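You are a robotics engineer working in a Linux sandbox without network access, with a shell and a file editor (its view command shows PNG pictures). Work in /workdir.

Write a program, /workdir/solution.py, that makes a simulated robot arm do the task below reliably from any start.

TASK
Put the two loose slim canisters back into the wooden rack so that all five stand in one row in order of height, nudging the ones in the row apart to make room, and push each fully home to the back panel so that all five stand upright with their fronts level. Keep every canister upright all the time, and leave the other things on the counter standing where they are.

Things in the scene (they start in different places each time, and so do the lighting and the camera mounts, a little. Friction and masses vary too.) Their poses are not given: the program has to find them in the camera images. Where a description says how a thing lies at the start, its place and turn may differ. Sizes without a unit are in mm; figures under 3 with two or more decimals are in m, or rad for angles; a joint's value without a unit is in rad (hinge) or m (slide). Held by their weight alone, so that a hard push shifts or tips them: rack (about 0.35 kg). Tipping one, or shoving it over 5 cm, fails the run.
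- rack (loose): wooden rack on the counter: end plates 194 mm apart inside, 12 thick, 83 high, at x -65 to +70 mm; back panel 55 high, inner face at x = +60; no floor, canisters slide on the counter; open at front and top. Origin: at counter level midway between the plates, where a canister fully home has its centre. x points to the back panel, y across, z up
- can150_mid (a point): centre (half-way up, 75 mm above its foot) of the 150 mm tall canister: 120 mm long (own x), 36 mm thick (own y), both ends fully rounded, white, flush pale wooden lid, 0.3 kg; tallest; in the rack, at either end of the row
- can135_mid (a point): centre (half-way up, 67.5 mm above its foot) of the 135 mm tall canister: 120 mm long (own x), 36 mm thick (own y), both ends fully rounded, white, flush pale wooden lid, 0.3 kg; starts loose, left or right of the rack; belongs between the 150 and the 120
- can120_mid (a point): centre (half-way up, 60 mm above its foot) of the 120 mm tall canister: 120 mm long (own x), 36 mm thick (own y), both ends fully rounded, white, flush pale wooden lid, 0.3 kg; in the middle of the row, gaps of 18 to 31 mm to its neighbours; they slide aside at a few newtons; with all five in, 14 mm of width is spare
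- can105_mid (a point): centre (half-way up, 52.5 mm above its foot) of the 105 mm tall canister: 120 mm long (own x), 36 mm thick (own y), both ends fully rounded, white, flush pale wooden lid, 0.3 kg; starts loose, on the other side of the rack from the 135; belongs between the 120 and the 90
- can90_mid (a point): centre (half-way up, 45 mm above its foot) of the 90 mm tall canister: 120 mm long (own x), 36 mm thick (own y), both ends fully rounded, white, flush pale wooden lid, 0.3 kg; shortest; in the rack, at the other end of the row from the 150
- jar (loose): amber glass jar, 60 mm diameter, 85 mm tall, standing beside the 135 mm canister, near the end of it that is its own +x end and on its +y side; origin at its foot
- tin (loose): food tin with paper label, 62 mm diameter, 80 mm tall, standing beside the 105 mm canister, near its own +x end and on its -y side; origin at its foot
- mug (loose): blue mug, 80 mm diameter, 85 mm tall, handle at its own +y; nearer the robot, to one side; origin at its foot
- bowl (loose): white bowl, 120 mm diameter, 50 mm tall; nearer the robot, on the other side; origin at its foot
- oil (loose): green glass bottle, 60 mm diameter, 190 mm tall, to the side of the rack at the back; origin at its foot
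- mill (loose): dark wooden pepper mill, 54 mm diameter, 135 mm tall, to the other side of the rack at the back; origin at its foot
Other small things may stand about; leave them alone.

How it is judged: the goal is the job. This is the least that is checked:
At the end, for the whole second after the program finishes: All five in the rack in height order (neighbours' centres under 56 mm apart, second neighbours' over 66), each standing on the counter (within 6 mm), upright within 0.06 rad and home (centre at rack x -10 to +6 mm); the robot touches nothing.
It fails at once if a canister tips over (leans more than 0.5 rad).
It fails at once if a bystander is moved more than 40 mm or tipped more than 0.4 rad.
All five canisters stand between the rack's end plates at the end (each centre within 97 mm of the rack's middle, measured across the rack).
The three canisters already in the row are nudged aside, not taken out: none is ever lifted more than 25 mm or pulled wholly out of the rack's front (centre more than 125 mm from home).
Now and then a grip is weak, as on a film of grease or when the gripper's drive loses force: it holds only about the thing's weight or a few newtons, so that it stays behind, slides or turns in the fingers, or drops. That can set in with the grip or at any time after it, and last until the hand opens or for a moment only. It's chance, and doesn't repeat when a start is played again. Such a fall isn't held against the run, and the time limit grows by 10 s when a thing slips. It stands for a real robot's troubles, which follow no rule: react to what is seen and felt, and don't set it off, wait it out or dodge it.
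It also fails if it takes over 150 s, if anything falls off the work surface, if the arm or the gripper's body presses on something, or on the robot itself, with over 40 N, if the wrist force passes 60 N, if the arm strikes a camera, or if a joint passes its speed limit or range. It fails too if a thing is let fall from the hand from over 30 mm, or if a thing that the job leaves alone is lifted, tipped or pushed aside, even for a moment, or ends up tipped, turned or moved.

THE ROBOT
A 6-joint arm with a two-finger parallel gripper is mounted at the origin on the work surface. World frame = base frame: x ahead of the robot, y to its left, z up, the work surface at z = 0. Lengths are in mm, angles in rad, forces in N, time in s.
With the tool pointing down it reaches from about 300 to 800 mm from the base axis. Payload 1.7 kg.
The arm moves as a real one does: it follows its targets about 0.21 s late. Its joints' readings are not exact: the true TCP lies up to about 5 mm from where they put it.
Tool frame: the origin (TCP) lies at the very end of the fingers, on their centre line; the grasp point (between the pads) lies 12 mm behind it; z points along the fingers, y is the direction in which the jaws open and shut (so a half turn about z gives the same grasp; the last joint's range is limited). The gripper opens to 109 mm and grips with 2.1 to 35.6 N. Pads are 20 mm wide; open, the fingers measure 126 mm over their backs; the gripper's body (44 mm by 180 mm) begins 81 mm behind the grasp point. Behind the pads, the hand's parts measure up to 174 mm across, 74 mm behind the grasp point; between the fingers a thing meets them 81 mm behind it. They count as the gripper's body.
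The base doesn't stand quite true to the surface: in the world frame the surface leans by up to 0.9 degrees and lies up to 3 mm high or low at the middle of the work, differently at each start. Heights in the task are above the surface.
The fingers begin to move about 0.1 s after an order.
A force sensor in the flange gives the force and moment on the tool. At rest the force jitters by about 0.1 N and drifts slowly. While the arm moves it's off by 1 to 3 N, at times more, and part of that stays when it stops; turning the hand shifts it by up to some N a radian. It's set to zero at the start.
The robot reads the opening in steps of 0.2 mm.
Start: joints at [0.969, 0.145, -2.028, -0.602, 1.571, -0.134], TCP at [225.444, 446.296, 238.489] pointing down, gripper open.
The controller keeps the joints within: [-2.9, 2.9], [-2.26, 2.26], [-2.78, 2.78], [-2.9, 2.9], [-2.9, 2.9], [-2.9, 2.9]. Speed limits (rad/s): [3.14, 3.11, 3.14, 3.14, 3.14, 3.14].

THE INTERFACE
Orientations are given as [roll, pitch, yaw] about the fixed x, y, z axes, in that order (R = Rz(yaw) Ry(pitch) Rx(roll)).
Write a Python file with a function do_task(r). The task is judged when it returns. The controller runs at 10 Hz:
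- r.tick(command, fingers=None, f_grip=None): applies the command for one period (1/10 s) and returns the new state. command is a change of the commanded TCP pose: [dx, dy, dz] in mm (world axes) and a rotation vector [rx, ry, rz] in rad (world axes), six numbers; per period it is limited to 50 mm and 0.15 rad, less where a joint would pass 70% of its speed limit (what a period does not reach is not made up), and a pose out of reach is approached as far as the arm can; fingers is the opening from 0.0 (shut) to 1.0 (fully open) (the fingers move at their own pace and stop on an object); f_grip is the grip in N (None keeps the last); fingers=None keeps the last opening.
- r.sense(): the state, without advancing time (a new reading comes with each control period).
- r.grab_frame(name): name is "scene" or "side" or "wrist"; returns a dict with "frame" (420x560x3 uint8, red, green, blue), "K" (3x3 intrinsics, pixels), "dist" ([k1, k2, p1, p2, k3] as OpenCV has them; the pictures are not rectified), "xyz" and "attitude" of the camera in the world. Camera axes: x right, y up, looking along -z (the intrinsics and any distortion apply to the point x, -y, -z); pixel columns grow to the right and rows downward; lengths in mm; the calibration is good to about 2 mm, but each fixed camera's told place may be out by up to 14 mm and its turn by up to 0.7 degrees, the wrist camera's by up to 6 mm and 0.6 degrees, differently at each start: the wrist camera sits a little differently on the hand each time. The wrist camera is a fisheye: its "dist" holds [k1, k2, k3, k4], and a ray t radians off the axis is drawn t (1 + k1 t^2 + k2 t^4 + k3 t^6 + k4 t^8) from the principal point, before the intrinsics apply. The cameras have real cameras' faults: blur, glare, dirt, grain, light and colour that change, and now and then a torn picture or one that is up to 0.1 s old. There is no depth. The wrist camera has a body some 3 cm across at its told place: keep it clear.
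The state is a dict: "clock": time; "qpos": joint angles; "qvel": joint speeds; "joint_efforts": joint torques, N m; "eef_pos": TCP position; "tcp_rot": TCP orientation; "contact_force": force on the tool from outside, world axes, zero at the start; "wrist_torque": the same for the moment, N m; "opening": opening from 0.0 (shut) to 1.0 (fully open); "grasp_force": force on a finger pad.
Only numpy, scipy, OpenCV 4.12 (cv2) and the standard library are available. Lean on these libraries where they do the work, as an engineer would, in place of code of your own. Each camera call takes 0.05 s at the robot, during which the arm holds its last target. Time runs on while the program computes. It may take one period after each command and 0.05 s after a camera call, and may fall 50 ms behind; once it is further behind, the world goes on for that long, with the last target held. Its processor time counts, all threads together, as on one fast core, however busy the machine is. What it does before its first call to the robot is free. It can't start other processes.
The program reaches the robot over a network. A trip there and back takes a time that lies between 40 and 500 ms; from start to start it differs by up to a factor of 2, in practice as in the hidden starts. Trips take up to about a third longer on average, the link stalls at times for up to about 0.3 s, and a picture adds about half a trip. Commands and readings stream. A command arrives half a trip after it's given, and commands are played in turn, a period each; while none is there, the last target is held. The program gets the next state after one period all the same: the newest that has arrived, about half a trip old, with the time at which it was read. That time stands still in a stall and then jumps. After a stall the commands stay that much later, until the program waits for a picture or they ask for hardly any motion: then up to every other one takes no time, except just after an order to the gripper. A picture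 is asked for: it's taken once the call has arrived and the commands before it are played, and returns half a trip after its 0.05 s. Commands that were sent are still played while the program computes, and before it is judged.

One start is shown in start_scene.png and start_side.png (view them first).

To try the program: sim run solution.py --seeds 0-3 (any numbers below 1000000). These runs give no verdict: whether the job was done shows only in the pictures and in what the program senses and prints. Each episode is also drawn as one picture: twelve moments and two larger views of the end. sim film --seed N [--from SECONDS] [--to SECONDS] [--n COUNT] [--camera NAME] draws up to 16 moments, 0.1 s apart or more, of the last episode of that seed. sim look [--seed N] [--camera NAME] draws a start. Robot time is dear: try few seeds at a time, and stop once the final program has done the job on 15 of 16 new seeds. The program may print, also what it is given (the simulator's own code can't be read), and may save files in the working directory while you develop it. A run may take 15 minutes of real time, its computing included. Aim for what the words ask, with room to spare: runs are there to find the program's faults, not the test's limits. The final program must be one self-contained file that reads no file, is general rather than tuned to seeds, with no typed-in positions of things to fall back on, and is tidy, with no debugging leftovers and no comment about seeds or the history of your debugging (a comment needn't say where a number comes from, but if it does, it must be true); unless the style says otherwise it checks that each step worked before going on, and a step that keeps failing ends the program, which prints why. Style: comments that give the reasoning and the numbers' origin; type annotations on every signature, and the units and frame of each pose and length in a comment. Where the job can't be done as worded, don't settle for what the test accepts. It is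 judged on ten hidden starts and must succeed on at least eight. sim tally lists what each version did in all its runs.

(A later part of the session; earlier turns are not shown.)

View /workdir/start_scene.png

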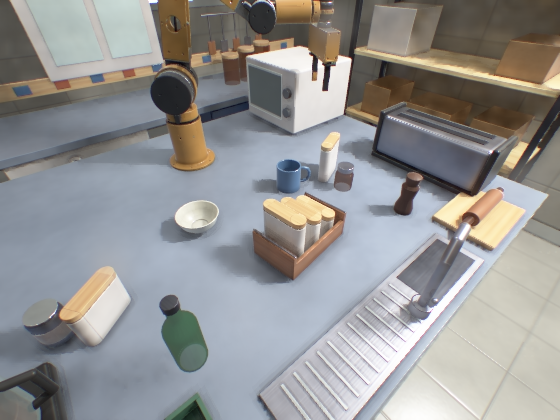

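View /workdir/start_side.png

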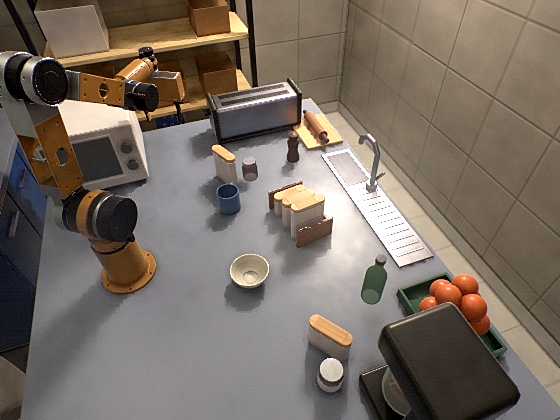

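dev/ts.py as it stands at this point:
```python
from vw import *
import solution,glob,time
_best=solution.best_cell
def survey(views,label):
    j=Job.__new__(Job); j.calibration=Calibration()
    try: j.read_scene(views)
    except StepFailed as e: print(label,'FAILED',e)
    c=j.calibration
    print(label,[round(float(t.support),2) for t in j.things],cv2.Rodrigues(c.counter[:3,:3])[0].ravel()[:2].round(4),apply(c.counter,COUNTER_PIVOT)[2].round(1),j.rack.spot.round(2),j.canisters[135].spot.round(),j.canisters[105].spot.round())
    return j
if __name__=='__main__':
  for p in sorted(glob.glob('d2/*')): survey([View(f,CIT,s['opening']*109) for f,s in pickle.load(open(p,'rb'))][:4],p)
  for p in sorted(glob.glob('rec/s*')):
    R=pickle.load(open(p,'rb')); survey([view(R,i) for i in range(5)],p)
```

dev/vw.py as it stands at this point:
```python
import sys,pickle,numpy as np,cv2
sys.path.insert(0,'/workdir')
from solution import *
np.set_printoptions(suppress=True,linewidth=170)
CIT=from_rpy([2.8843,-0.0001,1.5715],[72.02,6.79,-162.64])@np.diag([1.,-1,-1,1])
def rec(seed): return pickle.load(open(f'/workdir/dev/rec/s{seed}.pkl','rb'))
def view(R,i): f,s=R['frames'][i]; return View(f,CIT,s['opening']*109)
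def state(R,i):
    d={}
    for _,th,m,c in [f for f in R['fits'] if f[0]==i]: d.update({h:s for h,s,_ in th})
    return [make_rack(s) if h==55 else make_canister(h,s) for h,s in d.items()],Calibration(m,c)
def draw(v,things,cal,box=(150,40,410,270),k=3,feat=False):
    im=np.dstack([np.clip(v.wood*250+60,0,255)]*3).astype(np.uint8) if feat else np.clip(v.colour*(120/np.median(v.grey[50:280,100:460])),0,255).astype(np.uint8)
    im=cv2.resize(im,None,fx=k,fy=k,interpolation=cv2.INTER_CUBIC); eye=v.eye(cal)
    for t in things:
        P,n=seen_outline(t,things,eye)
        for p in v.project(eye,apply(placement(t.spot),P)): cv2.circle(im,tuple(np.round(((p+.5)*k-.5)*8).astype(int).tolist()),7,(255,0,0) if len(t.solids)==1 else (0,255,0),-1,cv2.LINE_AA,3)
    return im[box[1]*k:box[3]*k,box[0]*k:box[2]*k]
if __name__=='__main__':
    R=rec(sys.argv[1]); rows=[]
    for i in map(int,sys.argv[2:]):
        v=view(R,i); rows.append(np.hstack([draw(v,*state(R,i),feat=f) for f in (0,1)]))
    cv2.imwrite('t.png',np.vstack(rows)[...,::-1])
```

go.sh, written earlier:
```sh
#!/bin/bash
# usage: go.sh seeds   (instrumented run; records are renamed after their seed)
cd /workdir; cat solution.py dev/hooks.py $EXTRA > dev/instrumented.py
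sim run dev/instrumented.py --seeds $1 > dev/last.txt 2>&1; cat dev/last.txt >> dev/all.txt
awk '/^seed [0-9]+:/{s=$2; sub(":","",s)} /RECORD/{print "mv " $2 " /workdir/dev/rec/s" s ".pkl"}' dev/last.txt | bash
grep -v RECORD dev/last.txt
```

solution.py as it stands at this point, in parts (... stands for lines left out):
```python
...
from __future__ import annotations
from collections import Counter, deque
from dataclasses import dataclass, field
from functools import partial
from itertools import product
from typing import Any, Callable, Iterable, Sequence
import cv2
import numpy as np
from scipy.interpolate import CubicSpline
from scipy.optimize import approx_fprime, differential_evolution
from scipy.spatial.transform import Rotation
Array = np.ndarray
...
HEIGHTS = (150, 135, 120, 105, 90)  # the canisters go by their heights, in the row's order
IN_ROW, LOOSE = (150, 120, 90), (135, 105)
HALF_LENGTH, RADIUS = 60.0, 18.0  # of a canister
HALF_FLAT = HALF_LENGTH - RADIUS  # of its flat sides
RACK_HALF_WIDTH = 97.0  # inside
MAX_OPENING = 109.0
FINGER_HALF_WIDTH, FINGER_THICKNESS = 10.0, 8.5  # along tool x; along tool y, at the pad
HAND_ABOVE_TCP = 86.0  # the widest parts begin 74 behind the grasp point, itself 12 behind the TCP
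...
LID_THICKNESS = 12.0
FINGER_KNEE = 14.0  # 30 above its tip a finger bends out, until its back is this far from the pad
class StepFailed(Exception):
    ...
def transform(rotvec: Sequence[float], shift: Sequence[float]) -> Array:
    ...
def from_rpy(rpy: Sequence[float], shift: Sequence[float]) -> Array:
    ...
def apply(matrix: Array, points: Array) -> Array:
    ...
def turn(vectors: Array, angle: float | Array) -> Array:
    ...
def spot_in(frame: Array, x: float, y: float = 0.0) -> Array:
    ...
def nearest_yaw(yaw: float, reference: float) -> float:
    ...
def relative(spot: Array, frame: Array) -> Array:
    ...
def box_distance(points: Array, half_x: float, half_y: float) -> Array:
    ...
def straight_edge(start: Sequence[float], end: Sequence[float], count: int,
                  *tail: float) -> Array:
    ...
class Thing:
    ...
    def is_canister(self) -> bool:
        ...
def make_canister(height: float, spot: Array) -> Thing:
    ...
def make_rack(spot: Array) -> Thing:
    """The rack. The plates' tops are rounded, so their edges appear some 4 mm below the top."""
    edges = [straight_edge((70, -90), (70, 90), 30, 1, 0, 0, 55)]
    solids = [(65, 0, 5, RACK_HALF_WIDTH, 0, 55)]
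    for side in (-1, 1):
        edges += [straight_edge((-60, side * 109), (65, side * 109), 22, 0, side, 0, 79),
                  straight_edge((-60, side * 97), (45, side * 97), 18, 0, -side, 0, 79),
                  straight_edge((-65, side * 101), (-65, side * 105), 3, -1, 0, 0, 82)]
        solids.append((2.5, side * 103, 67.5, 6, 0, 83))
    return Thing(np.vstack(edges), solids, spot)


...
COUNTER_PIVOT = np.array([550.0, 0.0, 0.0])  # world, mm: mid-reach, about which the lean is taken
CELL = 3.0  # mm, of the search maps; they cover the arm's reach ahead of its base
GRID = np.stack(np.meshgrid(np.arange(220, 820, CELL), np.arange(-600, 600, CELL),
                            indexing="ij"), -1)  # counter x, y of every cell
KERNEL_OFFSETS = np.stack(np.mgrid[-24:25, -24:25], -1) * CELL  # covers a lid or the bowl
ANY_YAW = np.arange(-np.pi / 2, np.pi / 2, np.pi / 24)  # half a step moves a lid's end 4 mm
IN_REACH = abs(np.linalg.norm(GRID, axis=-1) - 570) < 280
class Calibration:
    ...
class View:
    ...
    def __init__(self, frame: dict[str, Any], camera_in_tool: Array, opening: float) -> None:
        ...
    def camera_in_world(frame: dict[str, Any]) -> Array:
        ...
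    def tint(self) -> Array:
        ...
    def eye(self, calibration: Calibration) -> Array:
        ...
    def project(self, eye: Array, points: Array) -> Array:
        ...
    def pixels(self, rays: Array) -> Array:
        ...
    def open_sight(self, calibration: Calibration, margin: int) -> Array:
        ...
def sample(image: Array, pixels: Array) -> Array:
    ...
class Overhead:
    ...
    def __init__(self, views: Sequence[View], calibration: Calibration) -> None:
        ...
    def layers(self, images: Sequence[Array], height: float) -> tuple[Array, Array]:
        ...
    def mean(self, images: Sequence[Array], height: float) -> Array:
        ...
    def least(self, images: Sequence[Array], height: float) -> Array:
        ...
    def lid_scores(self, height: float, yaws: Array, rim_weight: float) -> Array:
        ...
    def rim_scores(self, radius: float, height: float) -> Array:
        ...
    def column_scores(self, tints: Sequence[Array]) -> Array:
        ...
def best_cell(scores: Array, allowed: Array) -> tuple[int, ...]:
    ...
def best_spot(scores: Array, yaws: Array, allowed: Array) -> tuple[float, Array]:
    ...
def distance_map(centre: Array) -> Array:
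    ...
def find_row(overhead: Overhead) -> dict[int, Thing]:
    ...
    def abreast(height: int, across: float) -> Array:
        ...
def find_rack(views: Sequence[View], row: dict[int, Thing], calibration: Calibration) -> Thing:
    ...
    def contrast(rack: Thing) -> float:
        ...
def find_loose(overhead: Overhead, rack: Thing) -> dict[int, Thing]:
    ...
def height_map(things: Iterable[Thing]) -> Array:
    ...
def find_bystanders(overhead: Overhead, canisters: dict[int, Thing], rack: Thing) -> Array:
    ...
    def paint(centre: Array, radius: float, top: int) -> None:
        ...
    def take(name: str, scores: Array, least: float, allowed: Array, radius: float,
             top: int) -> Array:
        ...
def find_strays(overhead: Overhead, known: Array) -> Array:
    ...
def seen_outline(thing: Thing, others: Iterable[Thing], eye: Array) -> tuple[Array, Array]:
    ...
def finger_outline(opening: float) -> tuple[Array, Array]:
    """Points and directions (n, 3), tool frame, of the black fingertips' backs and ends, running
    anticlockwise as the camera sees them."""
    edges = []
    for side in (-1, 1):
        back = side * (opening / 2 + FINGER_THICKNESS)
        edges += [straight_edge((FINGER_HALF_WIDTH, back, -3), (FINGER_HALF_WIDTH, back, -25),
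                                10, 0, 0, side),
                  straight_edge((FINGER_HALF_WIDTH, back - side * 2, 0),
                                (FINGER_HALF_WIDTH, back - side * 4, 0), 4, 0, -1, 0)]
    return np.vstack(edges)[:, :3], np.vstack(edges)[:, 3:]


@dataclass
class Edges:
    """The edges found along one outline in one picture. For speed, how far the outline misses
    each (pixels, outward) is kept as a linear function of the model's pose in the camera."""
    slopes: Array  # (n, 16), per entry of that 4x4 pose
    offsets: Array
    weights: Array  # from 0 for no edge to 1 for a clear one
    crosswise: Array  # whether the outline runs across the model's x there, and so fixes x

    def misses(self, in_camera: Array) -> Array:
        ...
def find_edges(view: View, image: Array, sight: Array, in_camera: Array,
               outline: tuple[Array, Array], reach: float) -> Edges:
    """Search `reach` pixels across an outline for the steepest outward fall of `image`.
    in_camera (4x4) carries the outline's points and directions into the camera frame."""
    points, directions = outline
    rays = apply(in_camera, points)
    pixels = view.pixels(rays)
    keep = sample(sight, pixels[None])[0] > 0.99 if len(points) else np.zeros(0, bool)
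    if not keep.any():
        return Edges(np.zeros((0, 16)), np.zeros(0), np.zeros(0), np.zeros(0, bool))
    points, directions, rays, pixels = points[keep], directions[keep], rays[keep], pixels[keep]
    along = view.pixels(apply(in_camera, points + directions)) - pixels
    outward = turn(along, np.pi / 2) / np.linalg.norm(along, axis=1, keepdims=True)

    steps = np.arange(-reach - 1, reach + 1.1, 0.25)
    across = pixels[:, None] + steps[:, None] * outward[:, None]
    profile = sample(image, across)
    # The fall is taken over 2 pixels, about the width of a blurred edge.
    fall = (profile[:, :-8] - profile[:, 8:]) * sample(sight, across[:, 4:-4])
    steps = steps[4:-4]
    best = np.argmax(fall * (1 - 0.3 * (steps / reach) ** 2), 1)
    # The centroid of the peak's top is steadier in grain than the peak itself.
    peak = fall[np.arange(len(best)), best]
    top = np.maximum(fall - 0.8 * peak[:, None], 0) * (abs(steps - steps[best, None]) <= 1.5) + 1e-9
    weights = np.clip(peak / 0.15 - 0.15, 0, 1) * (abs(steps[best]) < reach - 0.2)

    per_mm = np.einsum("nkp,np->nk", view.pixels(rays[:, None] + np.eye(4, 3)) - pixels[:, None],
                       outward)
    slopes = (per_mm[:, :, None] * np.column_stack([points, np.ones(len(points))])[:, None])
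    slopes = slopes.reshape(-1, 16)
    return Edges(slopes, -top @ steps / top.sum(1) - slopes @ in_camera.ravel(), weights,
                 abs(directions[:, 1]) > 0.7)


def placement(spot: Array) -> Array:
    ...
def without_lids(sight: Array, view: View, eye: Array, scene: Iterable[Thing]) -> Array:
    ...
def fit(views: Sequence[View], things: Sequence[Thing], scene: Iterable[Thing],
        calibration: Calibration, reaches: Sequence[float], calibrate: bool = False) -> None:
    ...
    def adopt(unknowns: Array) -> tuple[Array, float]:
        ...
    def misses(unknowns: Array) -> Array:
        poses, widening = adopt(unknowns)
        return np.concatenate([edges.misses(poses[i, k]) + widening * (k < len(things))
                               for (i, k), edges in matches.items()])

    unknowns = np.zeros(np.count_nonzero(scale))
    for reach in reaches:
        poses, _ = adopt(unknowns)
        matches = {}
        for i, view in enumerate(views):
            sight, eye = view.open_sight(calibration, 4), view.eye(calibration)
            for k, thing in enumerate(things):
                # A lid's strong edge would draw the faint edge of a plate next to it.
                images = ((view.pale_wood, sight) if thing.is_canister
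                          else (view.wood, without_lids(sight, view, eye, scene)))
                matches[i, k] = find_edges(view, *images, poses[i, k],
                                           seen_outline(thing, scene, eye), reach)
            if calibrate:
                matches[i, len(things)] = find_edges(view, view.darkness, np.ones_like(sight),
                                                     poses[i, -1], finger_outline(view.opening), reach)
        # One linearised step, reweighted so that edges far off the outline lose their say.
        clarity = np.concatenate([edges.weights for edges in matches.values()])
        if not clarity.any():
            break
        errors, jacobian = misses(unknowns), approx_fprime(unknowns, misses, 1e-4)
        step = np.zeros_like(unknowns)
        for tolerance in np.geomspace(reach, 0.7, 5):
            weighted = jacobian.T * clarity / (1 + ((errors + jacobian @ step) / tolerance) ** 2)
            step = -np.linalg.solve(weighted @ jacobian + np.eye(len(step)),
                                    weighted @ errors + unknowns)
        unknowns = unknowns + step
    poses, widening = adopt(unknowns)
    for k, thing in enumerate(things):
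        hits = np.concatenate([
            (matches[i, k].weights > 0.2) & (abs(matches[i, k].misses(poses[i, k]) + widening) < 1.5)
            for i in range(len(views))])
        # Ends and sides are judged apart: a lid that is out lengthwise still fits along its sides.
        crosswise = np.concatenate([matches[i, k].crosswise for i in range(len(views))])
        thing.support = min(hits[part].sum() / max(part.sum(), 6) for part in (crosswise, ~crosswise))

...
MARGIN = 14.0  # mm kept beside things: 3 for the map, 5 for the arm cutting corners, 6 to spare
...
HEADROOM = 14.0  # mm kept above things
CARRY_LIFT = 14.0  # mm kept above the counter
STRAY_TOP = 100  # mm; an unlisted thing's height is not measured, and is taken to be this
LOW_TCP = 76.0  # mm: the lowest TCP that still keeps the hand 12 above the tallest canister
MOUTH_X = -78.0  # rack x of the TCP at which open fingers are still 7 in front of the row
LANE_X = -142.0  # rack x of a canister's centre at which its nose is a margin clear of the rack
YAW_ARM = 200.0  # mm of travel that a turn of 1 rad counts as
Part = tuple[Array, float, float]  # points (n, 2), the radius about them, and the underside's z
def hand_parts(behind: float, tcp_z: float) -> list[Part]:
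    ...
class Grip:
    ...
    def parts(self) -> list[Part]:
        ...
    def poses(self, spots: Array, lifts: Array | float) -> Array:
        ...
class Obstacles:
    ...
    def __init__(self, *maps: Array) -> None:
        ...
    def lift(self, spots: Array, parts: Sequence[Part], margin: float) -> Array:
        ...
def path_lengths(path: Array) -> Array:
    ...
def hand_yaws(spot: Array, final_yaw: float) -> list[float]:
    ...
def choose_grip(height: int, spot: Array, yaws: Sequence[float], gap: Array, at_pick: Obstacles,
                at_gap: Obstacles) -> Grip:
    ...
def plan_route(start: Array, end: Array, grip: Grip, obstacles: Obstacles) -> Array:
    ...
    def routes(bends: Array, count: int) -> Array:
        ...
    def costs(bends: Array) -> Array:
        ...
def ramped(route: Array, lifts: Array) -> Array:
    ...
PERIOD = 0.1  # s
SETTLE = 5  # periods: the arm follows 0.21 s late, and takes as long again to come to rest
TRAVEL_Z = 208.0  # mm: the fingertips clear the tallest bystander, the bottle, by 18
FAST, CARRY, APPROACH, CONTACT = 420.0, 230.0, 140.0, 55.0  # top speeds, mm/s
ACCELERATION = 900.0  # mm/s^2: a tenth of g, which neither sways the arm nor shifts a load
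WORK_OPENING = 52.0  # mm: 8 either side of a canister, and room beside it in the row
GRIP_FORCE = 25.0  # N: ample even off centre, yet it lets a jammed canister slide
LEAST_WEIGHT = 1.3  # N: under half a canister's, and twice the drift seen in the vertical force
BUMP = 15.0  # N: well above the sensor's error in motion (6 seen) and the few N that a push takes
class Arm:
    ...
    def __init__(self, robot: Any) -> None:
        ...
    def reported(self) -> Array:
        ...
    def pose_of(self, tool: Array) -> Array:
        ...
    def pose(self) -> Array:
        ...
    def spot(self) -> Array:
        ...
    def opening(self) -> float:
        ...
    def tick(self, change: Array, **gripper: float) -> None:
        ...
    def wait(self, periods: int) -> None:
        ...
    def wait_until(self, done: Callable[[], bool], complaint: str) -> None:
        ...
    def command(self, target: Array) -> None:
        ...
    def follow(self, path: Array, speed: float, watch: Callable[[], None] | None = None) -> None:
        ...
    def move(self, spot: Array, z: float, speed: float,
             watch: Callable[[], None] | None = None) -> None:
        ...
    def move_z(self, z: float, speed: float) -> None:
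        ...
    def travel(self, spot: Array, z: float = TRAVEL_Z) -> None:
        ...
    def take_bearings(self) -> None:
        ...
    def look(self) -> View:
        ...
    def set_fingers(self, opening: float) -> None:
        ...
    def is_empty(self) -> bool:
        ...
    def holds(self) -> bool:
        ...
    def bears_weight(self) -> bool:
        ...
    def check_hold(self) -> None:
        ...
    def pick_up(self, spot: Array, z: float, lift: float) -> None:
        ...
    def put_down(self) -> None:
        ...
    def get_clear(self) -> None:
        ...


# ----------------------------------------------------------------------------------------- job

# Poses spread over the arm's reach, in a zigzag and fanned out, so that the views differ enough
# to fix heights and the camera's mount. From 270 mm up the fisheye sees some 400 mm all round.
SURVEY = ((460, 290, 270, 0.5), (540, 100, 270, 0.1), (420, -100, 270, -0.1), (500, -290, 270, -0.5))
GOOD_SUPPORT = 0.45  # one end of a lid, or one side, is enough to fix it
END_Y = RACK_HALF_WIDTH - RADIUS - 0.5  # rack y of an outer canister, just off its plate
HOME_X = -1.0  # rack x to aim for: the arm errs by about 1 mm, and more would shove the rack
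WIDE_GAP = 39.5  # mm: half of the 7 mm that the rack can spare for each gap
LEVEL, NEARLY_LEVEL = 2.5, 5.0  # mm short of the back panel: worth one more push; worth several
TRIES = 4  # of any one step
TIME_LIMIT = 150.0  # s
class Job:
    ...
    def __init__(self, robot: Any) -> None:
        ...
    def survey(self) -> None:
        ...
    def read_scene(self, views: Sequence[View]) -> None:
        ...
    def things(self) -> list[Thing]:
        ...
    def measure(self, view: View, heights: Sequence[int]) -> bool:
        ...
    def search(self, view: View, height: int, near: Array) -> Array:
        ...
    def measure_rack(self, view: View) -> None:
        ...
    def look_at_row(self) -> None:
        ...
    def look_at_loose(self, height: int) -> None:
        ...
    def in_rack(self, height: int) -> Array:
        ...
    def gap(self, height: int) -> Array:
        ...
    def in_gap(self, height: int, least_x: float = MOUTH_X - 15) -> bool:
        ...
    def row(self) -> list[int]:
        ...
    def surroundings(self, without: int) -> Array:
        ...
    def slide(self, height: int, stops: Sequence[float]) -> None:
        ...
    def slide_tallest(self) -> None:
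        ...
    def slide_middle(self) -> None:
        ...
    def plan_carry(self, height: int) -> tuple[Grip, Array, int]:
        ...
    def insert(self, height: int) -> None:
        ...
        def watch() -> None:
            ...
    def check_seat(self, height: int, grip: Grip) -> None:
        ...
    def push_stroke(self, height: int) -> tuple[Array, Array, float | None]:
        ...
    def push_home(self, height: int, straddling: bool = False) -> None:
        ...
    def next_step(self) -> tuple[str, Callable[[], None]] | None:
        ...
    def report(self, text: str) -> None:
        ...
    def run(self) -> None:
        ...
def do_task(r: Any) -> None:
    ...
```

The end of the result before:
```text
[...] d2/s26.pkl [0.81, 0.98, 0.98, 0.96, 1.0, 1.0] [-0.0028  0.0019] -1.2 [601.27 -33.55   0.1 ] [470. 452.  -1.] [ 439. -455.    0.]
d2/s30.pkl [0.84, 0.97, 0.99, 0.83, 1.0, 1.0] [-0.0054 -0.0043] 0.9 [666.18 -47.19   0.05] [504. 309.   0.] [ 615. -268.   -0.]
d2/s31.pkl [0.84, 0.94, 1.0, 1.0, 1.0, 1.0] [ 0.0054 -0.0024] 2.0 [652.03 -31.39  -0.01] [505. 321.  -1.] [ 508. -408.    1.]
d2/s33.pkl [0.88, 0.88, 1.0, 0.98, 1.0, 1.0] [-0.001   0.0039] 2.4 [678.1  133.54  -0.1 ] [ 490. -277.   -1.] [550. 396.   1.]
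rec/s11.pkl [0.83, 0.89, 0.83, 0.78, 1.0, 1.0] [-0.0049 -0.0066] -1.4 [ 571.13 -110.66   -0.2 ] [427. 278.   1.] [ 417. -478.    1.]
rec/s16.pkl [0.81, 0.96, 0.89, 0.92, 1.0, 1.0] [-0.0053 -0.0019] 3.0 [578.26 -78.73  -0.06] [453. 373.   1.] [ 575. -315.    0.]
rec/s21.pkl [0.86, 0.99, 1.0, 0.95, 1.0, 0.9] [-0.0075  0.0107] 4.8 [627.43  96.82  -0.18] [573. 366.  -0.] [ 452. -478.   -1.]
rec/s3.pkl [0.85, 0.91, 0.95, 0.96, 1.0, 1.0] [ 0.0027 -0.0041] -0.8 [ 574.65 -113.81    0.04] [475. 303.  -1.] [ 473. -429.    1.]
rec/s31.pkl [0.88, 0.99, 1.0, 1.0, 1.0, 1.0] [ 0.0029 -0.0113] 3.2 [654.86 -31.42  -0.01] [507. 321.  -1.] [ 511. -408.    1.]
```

```bash
cd /workdir/dev; ./go.sh 3,11,16,21
```

```text
seed 3: ran (92.22 s, 2.38 s of it while the program computed)
  peaks (forces smoothed over 0.04 s; joint_speed as a share of its limit): {'wrist_N': 5.91, 'joint_speed': 0.54}
  printed:
          mount [-0.0014  0.0051  0.0004] [-0.9 -0.9  1.5] lean [ 0.0027 -0.0041  0.    ] -0.5 rack [ 574.91 -113.86    0.04] [0.84, 0.91, 0.94, 0.94, 1.0, 1.0]
          fit f5 150 d[ 0.7  0.4 -0.7] s1.00; 120 d[1.1 0.4 0.3] s1.00; 90 d[0.4 0.6 0.8] s1.00
          fit f5 55 d[-0.6  0.7  0.1] s0.89
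     13.7 s: slide the 150 aside
          fit f6 150 d[ 0.2 -0.3 -0.1] s1.00; 120 d[ 0.  -0.1 -0.4] s0.93; 90 d[ 0.   0.  -0.1] s1.00
          fit f6 55 d[1.  1.1 0. ] s1.00
     22.3 s: slide the 120 and the 90 aside
          fit f7 150 d[0.1 0.1 0.1] s1.00; 120 d[ 1.  -0.3  0. ] s1.00; 90 d[ 0.5 -0.2  0.8] s1.00
          fit f7 55 d[ 0.3 -0.1 -0.1] s1.00
     33.3 s: put the 105 in
          fit f8 105 d[ 0.2  0.1 -0.2] s1.00
          plan 0 76.0 lift 64.0 end lift 14.0 len 548.0
          fit f9 119 d[ 0.8 -0.6  0.8] s1.00
          fit f10 150 d[ 0. -0.  0.] s1.00; 120 d[-0.  -0.2  0.2] s1.00; 105 d[ 0.6 -0.8 -1. ] s0.86; 90 d[-0.  -0.1 -0. ] s1.00
          fit f10 55 d[ 0.  0. -0.] s1.00
     56.4 s: put the 135 in
          fit f11 135 d[ 1.2 -0.7 -0. ] s1.00
          plan 30 76.0 lift 64.0 end lift 45.0 len 802.0
          fit f12 149 d[2.4 0.8 0.1] s1.00
          fit f13 150 d[-0.2 -0.3 -0.2] s1.00; 135 d[ 0.1 -0.8 -1.6] s0.89; 120 d[-0.2 -0.1 -0.6] s0.86; 105 d[-0.3  0.1  0.2] s0.79; 90 d[-0.1  0.2  0.1] s1.00
          fit f13 55 d[ 0.1 -0.   0.1] s1.00
     84.7 s: push the 90 home
          fit f14 150 d[ 0.  0. -0.] s1.00; 135 d[0. 0. 0.] s0.89; 120 d[0.1 0.2 0.3] s1.00; 105 d[ 0.   0.  -0.2] s0.71; 90 d[0.  0.3 0.3] s0.93
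          fit f14 55 d[0.1 0.1 0.1] s1.00
     90.7 s: rack x, y (mm) of the 150: -2.4, -80.1; 135: -1.1, -41.3; 120: -0.6, -1.1; 105: -0.8, 37.7; 90: -1.0, 78.3
     90.7 s: done
seed 11: ran (86.55 s, 2.13 s of it while the program computed)
  peaks (forces smoothed over 0.04 s; joint_speed as a share of its limit): {'wrist_N': 4.44, 'joint_speed': 0.57}
  printed:
          mount [ 0.0001 -0.0096 -0.0057] [-0.4 -4.1 -4.1] lean [-0.0049 -0.0066 -0.    ] -1.4 rack [ 571.13 -110.64   -0.2 ] [0.83, 0.89, 0.83, 0.78, 1.0, 1.0]
          fit f5 150 d[ 0.8 -0.4  1.5] s0.91; 120 d[ 1.1  0.1 -0.5] s0.86; 90 d[-0.3 -0.1 -0.9] s0.57
          fit f5 55 d[-0.3 -0.3  0. ] s0.96
     13.2 s: slide the 150 aside
          fit f6 150 d[0.6 0.  0.2] s0.93; 120 d[-0.2  0.1  0.1] s0.79; 90 d[-0.2  0.2  0.8] s0.57
          fit f6 55 d[ 0.1 -0.2 -0.1] s0.93
     21.5 s: slide the 120 and the 90 aside
          fit f7 150 d[-0.1 -0.  -0.1] s1.00; 120 d[-0.1  0.3  0. ] s0.71; 90 d[-1.3  0.1 -0. ] s0.79
          fit f7 55 d[-0.   0.1 -0. ] s0.93
     32.1 s: put the 135 in
          fit f8 135 d[-1.4 -0.3 -0.3] s1.00
          plan 0 76.0 lift 14.0 end lift 14.0 len 563.0
          fit f9 149 d[-0.1  0.3 -0.3] s1.00
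          fit f10 150 d[-0.1  0.2  0.1] s1.00; 135 d[0.8 0.2 0.4] s0.98; 120 d[-0.2 -0.2 -0.2] s0.57; 90 d[-0.3  0.1 -0.1] s0.71
          fit f10 55 d[ 0.2 -0.2 -0. ] s0.88
     54.9 s: put the 105 in
          fit f11 105 d[ 1.1  0.5 -0.4] s1.00
          plan 0 76.0 lift 64.0 end lift 14.0 len 695.0
          fit f12 119 d[-0.2  0.1 -0.6] s1.00
          fit f13 150 d[ 0.   0.  -0.2] s1.00; 135 d[-0.2  0.1  0.1] s0.96; 120 d[-0.1  0.1 -0.1] s0.71; 105 d[ 0.2 -1.5 -3.1] s0.71; 90 d[-0.2 -1.3 -0.6] s0.57
          fit f13 55 d[-0.2  0.1  0.1] s0.93
     79.0 s: push the 90 home
          fit f14 150 d[-0.1 -0.   0.1] s1.00; 135 d[ 0.   0.  -0.1] s0.98; 120 d[ 0. -0.  0.] s0.79; 105 d[ 0. -0.  0.] s0.71; 90 d[-1.3 -0.2 -1. ] s0.64
          fit f14 55 d[ 0.1 -0.1 -0.1] s0.93
     85.1 s: rack x, y (mm) of the 150: -1.0, 79.0; 135: -0.5, 39.9; 120: -1.4, 0.3; 105: -0.8, -40.5; 90: -2.4, -79.4
     85.1 s: done
seed 16: ran (94.12 s, 1.92 s of it while the program computed)
  peaks (forces smoothed over 0.04 s; joint_speed as a share of its limit): {'wrist_N': 5.62, 'joint_speed': 0.31}
  printed:
          mount [ 0.0048 -0.0033 -0.0058] [ 1.2 -3.3  1.4] lean [-0.0053 -0.0018  0.    ] 3.0 rack [578.28 -78.72  -0.06] [0.82, 0.96, 0.9, 0.92, 1.0, 1.0]
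          fit f5 150 d[-0.1 -0.   1.4] s1.00; 120 d[-0.1 -0.2 -0.3] s0.64; 90 d[-0.2  0.1 -0.5] s0.71
          fit f5 55 d[-1.3  0.   0.3] s0.97
     15.3 s: slide the 150 aside
          fit f6 150 d[0.5 0.3 0.3] s0.93; 120 d[-0.1  0.1  0.3] s0.64; 90 d[-0.1 -0.2 -0.1] s0.79
          fit f6 55 d[ 0.8 -0.9 -0. ] s1.00
     24.7 s: slide the 120 and the 90 aside
          fit f7 150 d[-0.   0.   0.2] s1.00; 120 d[ 0.3 -0.3 -0. ] s0.64; 90 d[ 0.1  0.  -0.1] s1.00
          fit f7 55 d[ 0.2 -0.3  0. ] s1.00
     36.4 s: put the 105 in
          fit f8 105 d[ 0.2  1.6 -0.3] s1.00
          plan 0 76.0 lift 104.0 end lift 55.0 len 570.0
          fit f9 119 d[-0.4 -0.7  0.9] s1.00
          fit f10 150 d[-0.1  0.   0.1] s1.00; 120 d[-0.1  0.4  0.4] s0.71; 105 d[0.1 1.6 0.4] s0.64; 90 d[-0.1 -0.1 -0.8] s0.96
          fit f10 55 d[-0.   0.3  0.1] s1.00
     61.8 s: put the 135 in
          fit f11 135 d[-0.7  0.  -0.3] s1.00
          plan 0 76.0 lift 14.0 end lift 14.0 len 534.0
          fit f12 149 d[-0.8 -0.1  0.6] s1.00
          fit f13 150 d[-0.   0.1 -0.4] s1.00; 135 d[ 0.9 -1.1 -4.2] s1.00; 120 d[-0.2 -0.6 -1.1] s0.57; 105 d[-0.1  0.   0.3] s0.64; 90 d[-0.3 -0.1  1.2] s1.00
          fit f13 55 d[-0.2 -0.1  0. ] s1.00
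     86.1 s: push the 90 home
          fit f14 150 d[-0.   0.1  0.1] s1.00; 135 d[ 0.   0.1 -0.2] s1.00; 120 d[-0.1  0.1 -0. ] s0.57; 105 d[-0.1 -0.1 -0.5] s0.59; 90 d[-0.2  0.3 -1.7] s0.86
          fit f14 55 d[-0.1  0.2  0.1] s1.00
     92.4 s: rack x, y (mm) of the 150: -1.3, 79.9; 135: 0.2, 39.0; 120: -1.1, 0.1; 105: -0.9, -37.5; 90: -1.2, -78.5
     92.4 s: done
seed 21: ran (97.72 s, 1.99 s of it while the program computed)
  peaks (forces smoothed over 0.04 s; joint_speed as a share of its limit): {'wrist_N': 5.71, 'joint_speed': 0.27}
  printed:
          mount [ 0.0038 -0.0032 -0.0009] [0.2 2.1 1.1] lean [-0.0074  0.0109  0.    ] 4.7 rack [627.42  96.85  -0.18] [0.87, 0.99, 1.0, 0.95, 1.0, 0.9]
          fit f5 150 d[-0.   0.3  0.7] s0.92; 120 d[ 0.5 -0.2 -0.1] s0.71; 90 d[-0.5  0.4  0.6] s0.93
          fit f5 55 d[-1.   0.3 -0. ] s1.00
     15.5 s: slide the 150 aside
          fit f6 150 d[-0.2  0.1  0. ] s0.93; 120 d[-0.   0.1 -0.1] s0.71; 90 d[-0.1 -0.  -0.3] s1.00
          fit f6 55 d[0.8 0.8 0.1] s1.00
     24.8 s: slide the 120 and the 90 aside
          fit f7 150 d[0.1 0.1 0.1] s0.93; 120 d[ 0.3 -0.2  0.2] s0.71; 90 d[-0.1 -0.4  0.5] s0.98
          fit f7 55 d[-0.1 -0.2 -0. ] s1.00
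     36.6 s: put the 135 in
          fit f8 135 d[-0.4 -0.5  0.3] s1.00
          plan 0 76.0 lift 28.0 end lift 14.0 len 822.0
          fit f9 149 d[-1.3 -0.1  0.1] s1.00
          fit f10 150 d[-0.1 -0.2 -0.1] s0.93; 135 d[0.8 1.8 4.2] s0.78; 120 d[-0.2  0.5  0.4] s0.71; 90 d[-0.   0.   0.1] s0.98
          fit f10 55 d[0.1 0.1 0. ] s1.00
     62.3 s: put the 105 in
          fit f11 105 d[ 0.8 -1.4 -0.1] s1.00
          plan 0 76.0 lift 64.0 end lift 14.0 len 861.0
          fit f12 119 d[-1.3 -0.5  1.1] s1.00
          fit f13 150 d[-0.  -0.  -0.2] s0.93; 135 d[ 0.1 -0.   0. ] s0.89; 120 d[-0.2 -0.2 -0.2] s0.71; 105 d[1.2 1.4 5.2] s0.57; 90 d[-0.  -0.2  0.2] s1.00
          fit f13 55 d[ 0.1  0.  -0. ] s1.00
     89.9 s: push the 90 home
          fit f14 150 d[0.  0.  0.1] s0.93; 135 d[0.  0.  0.2] s0.89; 120 d[-0.1 -0.1  0. ] s0.71; 105 d[0.1 0.  0. ] s0.71; 90 d[1.1 0.3 1.6] s0.79
          fit f14 55 d[ 0.1 -0.  -0.1] s1.00
     96.1 s: rack x, y (mm) of the 150: -2.0, -79.1; 135: -0.3, -38.0; 120: -1.3, -0.3; 105: 0.2, 40.2; 90: -0.1, 77.9
     96.1 s: done
seed 3 drawn, picture: /workdir/pics/film_24_3.png
seed 11 drawn, picture: /workdir/pics/film_24_11.png
seed 16 drawn, picture: /workdir/pics/film_24_16.png
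seed 21 drawn, picture: /workdir/pics/film_24_21.png
4 run
```

View /workdir/pics/film_24_3.png

```bash
cd /workdir; python3 - <<'E'
s=open('solution.py').read()
def rep(a,b,n=1):
    global s
    assert s.count(a)==n,(s.count(a),a)
    s=s.replace(a,b)
rep("    crosswise: Array  # whether the outline runs across the model's x there, and so fixes x\n","    ends: Array  # +1 or -1 where the outline faces along the model's x, 0 along its sides\n")
rep("np.zeros(0), np.zeros(0), np.zeros(0, bool))","np.zeros(0), np.zeros(0), np.zeros(0))")
rep("                 abs(directions[:, 1]) > 0.7)","                 np.sign(directions[:, 1]) * (abs(directions[:, 1]) > 0.7))")
rep('''        crosswise = np.concatenate([matches[i, k].crosswise for i in range(len(views))])
        thing.support = min(hits[part].sum() / max(part.sum(), 6) for part in (crosswise, ~crosswise))
''','''        # One good end is enough.
        ends = np.concatenate([matches[i, k].ends for i in range(len(views))])
        front, sides, back = (hits[ends == part].sum() / max(np.sum(ends == part), 6)
                              for part in (-1, 0, 1))
        thing.support = min(sides, max(front, back))
''')
rep('''                  straight_edge((-60, side * 97), (45, side * 97), 18, 0, -side, 0, 79),
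''','')
rep('''"""The rack. The plates' tops are rounded, so their edges appear some 4 mm below the top."""''','''"""The rack, by its outer edges. The plates' tops are rounded, so these appear some 4 mm lower."""''')
rep("GOOD_SUPPORT = 0.45  # one end of a lid, or one side, is enough to fix it","GOOD_SUPPORT = 0.45  # of an outline: one side of a lid is enough to fix it")
open('solution.py','w').write(s)
E
cd dev; python3 ts.py; cat > tr2.py <<'E'
from vw import *
import ts
for seed in sys.argv[1:]:
    R=rec(seed); j=ts.survey([view(R,i) for i in range(5)],seed); r0=j.rack.spot.copy()
    for i in range(5,len(R['frames'])):
        th,cal=state(R,i)
        if len(th)<4: continue
        v=view(R,i); cans=[t for t in th if t.is_canister]; rack=make_rack(r0); sc=cans+[rack]
        fit([v],cans,sc,j.calibration,(7,3,2)); fit([v],[rack],sc,j.calibration,(2.5,2))
        print('  ',i,(relative(rack.spot,r0)*[1,1,100]).round(1),round(rack.support,2),[round(float(t.support),2) for t in cans],[round(float(relative(t.spot,rack.spot)[1]),1) for t in (cans[0],cans[-1])])
E
python3 tr2.py 3 11 16 21
```

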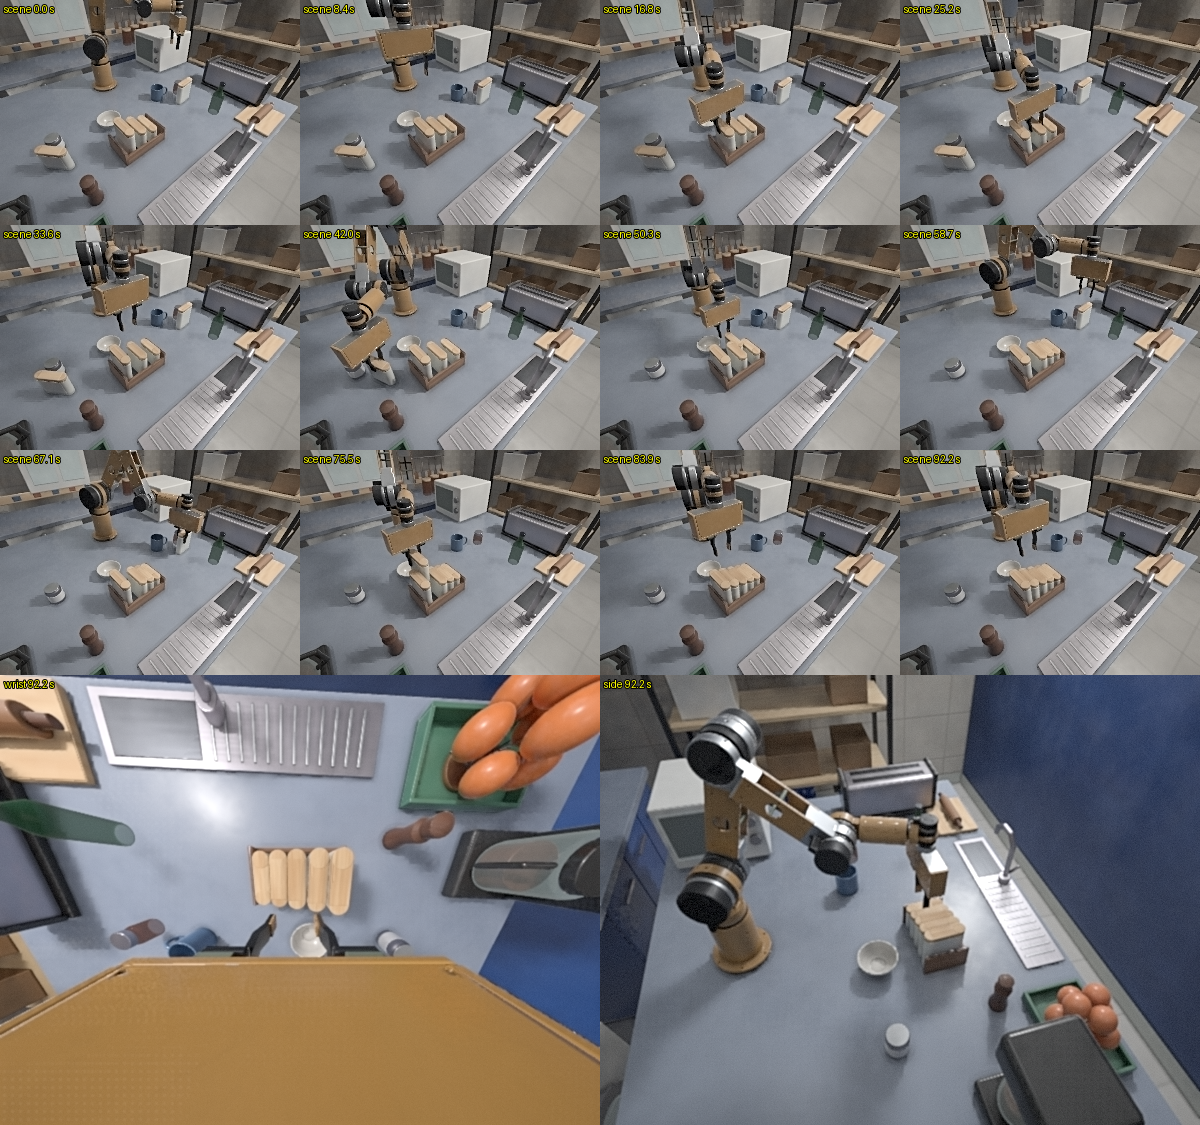

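```text
d2/s11.pkl [0.98, 0.9, 0.84, 0.87, 1.0, 1.0] [-0.0029 -0.0001] -1.5 [ 570.92 -110.53   -0.2 ] [427. 278.   1.] [ 416. -478.    1.]
d2/s12.pkl [0.94, 0.9, 0.93, 0.99, 1.0, 1.0] [-0.0038 -0.0062] 2.4 [697.28  99.72  -0.14] [460. 360.  -1.] [ 432. -275.   -1.]
d2/s16.pkl [0.86, 0.91, 0.85, 0.88, 1.0, 1.0] [-0.0037  0.0022] 3.4 [577.52 -78.28  -0.06] [453. 373.   1.] [ 574. -315.    0.]
d2/s21.pkl [0.95, 0.97, 1.0, 1.0, 1.0, 1.0] [-0.0085  0.0019] 7.8 [630.46  96.89  -0.17] [576. 365.  -0.] [ 457. -475.   -1.]
d2/s26.pkl [0.96, 0.99, 1.0, 0.98, 1.0, 1.0] [-0.0026  0.0018] -1.2 [601.22 -33.2    0.1 ] [470. 452.  -1.] [ 439. -455.    0.]
d2/s30.pkl [1.0, 0.98, 0.99, 0.83, 1.0, 1.0] [-0.0061 -0.0042] 1.1 [666.04 -46.95   0.05] [504. 308.   0.] [ 615. -268.   -0.]
d2/s31.pkl [0.96, 0.94, 1.0, 1.0, 1.0, 1.0] [ 0.0056 -0.0026] 2.0 [652.06 -30.96  -0.01] [505. 321.  -1.] [ 508. -408.    1.]
d2/s33.pkl [1.0, 0.96, 1.0, 0.99, 1.0, 1.0] [-0.0015  0.0032] 2.5 [678.08 133.55  -0.1 ] [ 490. -277.   -1.] [550. 396.   1.]
rec/s11.pkl [1.0, 0.89, 0.83, 0.78, 1.0, 1.0] [-0.0048 -0.0071] -1.4 [ 571.11 -110.76   -0.2 ] [427. 278.   1.] [ 417. -478.    1.]
rec/s16.pkl [0.86, 0.96, 0.89, 0.98, 1.0, 1.0] [-0.0056 -0.0017] 3.1 [578.18 -78.65  -0.06] [453. 373.   1.] [ 575. -315.    0.]
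rec/s21.pkl [0.96, 0.98, 1.0, 0.99, 1.0, 0.99] [-0.0079  0.0102] 5.0 [627.5   96.88  -0.18] [574. 366.  -0.] [ 453. -478.   -1.]
rec/s3.pkl [0.98, 0.91, 0.94, 1.0, 1.0, 1.0] [ 0.0028 -0.004 ] -0.8 [ 574.61 -113.82    0.04] [475. 303.  -1.] [ 473. -429.    1.]
rec/s31.pkl [0.92, 0.99, 1.0, 1.0, 1.0, 1.0] [ 0.0033 -0.0119] 3.1 [655.13 -31.21  -0.01] [507. 321.  -1.] [ 511. -408.    1.]
3 [0.98, 0.91, 0.94, 1.0, 1.0, 1.0] [ 0.0028 -0.004 ] -0.8 [ 574.61 -113.82    0.04] [475. 303.  -1.] [ 473. -429.    1.]
   5 [-0.6  0.7  0.1] 1.0 [1.0, 1.0, 1.0] [-59.6, 59.8]
   6 [0.4 1.8 0.1] 1.0 [1.0, 1.0, 1.0] [-79.8, 58.7]
   7 [0.7 1.6 0. ] 1.0 [1.0, 1.0, 1.0] [-79.5, 78.4]
   10 [0.7 1.7 0. ] 1.0 [1.0, 1.0, 0.89, 1.0] [-79.6, 78.3]
   13 [0.8 1.6 0.1] 1.0 [1.0, 1.0, 1.0, 0.9, 1.0] [-79.9, 78.6]
   14 [0.8 1.8 0.2] 1.0 [1.0, 0.86, 1.0, 1.0, 1.0] [-80.0, 78.3]
11 [1.0, 0.89, 0.83, 0.78, 1.0, 1.0] [-0.0048 -0.0071] -1.4 [ 571.11 -110.76   -0.2 ] [427. 278.   1.] [ 417. -478.    1.]
   5 [-0.3 -0.2 -0. ] 1.0 [0.86, 1.0, 0.98] [62.7, -61.4]
   6 [-0.1 -0.4 -0.1] 1.0 [0.98, 1.0, 1.0] [78.7, -61.1]
   7 [-0.2 -0.3 -0.1] 1.0 [1.0, 1.0, 0.96] [78.6, -78.5]
   10 [ 0.  -0.5 -0.2] 1.0 [1.0, 0.98, 1.0, 0.93] [79.0, -78.2]
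   13 [-0.2 -0.3 -0. ] 1.0 [1.0, 0.96, 0.89, 0.96, 0.92] [78.9, -79.6]
   14 [-0.  -0.4 -0.1] 1.0 [1.0, 0.98, 0.91, 0.96, 0.96] [79.0, -79.5]
16 [0.86, 0.96, 0.89, 0.98, 1.0, 1.0] [-0.0056 -0.0017] 3.1 [578.18 -78.65  -0.06] [453. 373.   1.] [ 575. -315.    0.]
   5 [-1.2 -0.1  0.3] 1.0 [1.0, 1.0, 1.0] [57.4, -59.0]
   6 [-0.4 -0.9  0.3] 1.0 [1.0, 1.0, 1.0] [79.6, -58.3]
   7 [-0.2 -1.2  0.3] 1.0 [1.0, 0.98, 1.0] [79.9, -78.2]
   10 [-0.2 -1.   0.4] 1.0 [1.0, 1.0, 0.74, 1.0] [79.6, -78.6]
   13 [-0.4 -1.1  0.4] 1.0 [1.0, 1.0, 1.0, 0.65, 1.0] [79.8, -78.6]
   14 [-0.4 -0.9  0.5] 1.0 [1.0, 1.0, 1.0, 0.57, 1.0] [79.7, -78.5]
21 [0.96, 0.98, 1.0, 0.99, 1.0, 0.99] [-0.0079  0.0102] 5.0 [627.5   96.88  -0.18] [574. 366.  -0.] [ 453. -478.   -1.]
   5 [-0.9  0.2  0. ] 1.0 [0.86, 1.0, 1.0] [-61.0, 63.1]
   6 [-0.2  0.9  0.1] 1.0 [1.0, 1.0, 1.0] [-79.0, 62.3]
   7 [-0.3  0.7 -0. ] 1.0 [1.0, 1.0, 0.98] [-78.7, 78.3]
   10 [-0.2  0.8  0. ] 1.0 [1.0, 0.71, 1.0, 0.98] [-79.0, 78.2]
   13 [-0.1  0.8  0. ] 1.0 [1.0, 0.86, 1.0, 1.0, 1.0] [-79.0, 78.0]
   14 [-0.   0.8 -0.1] 1.0 [1.0, 0.86, 1.0, 1.0, 1.0] [-79.0, 78.0]
```

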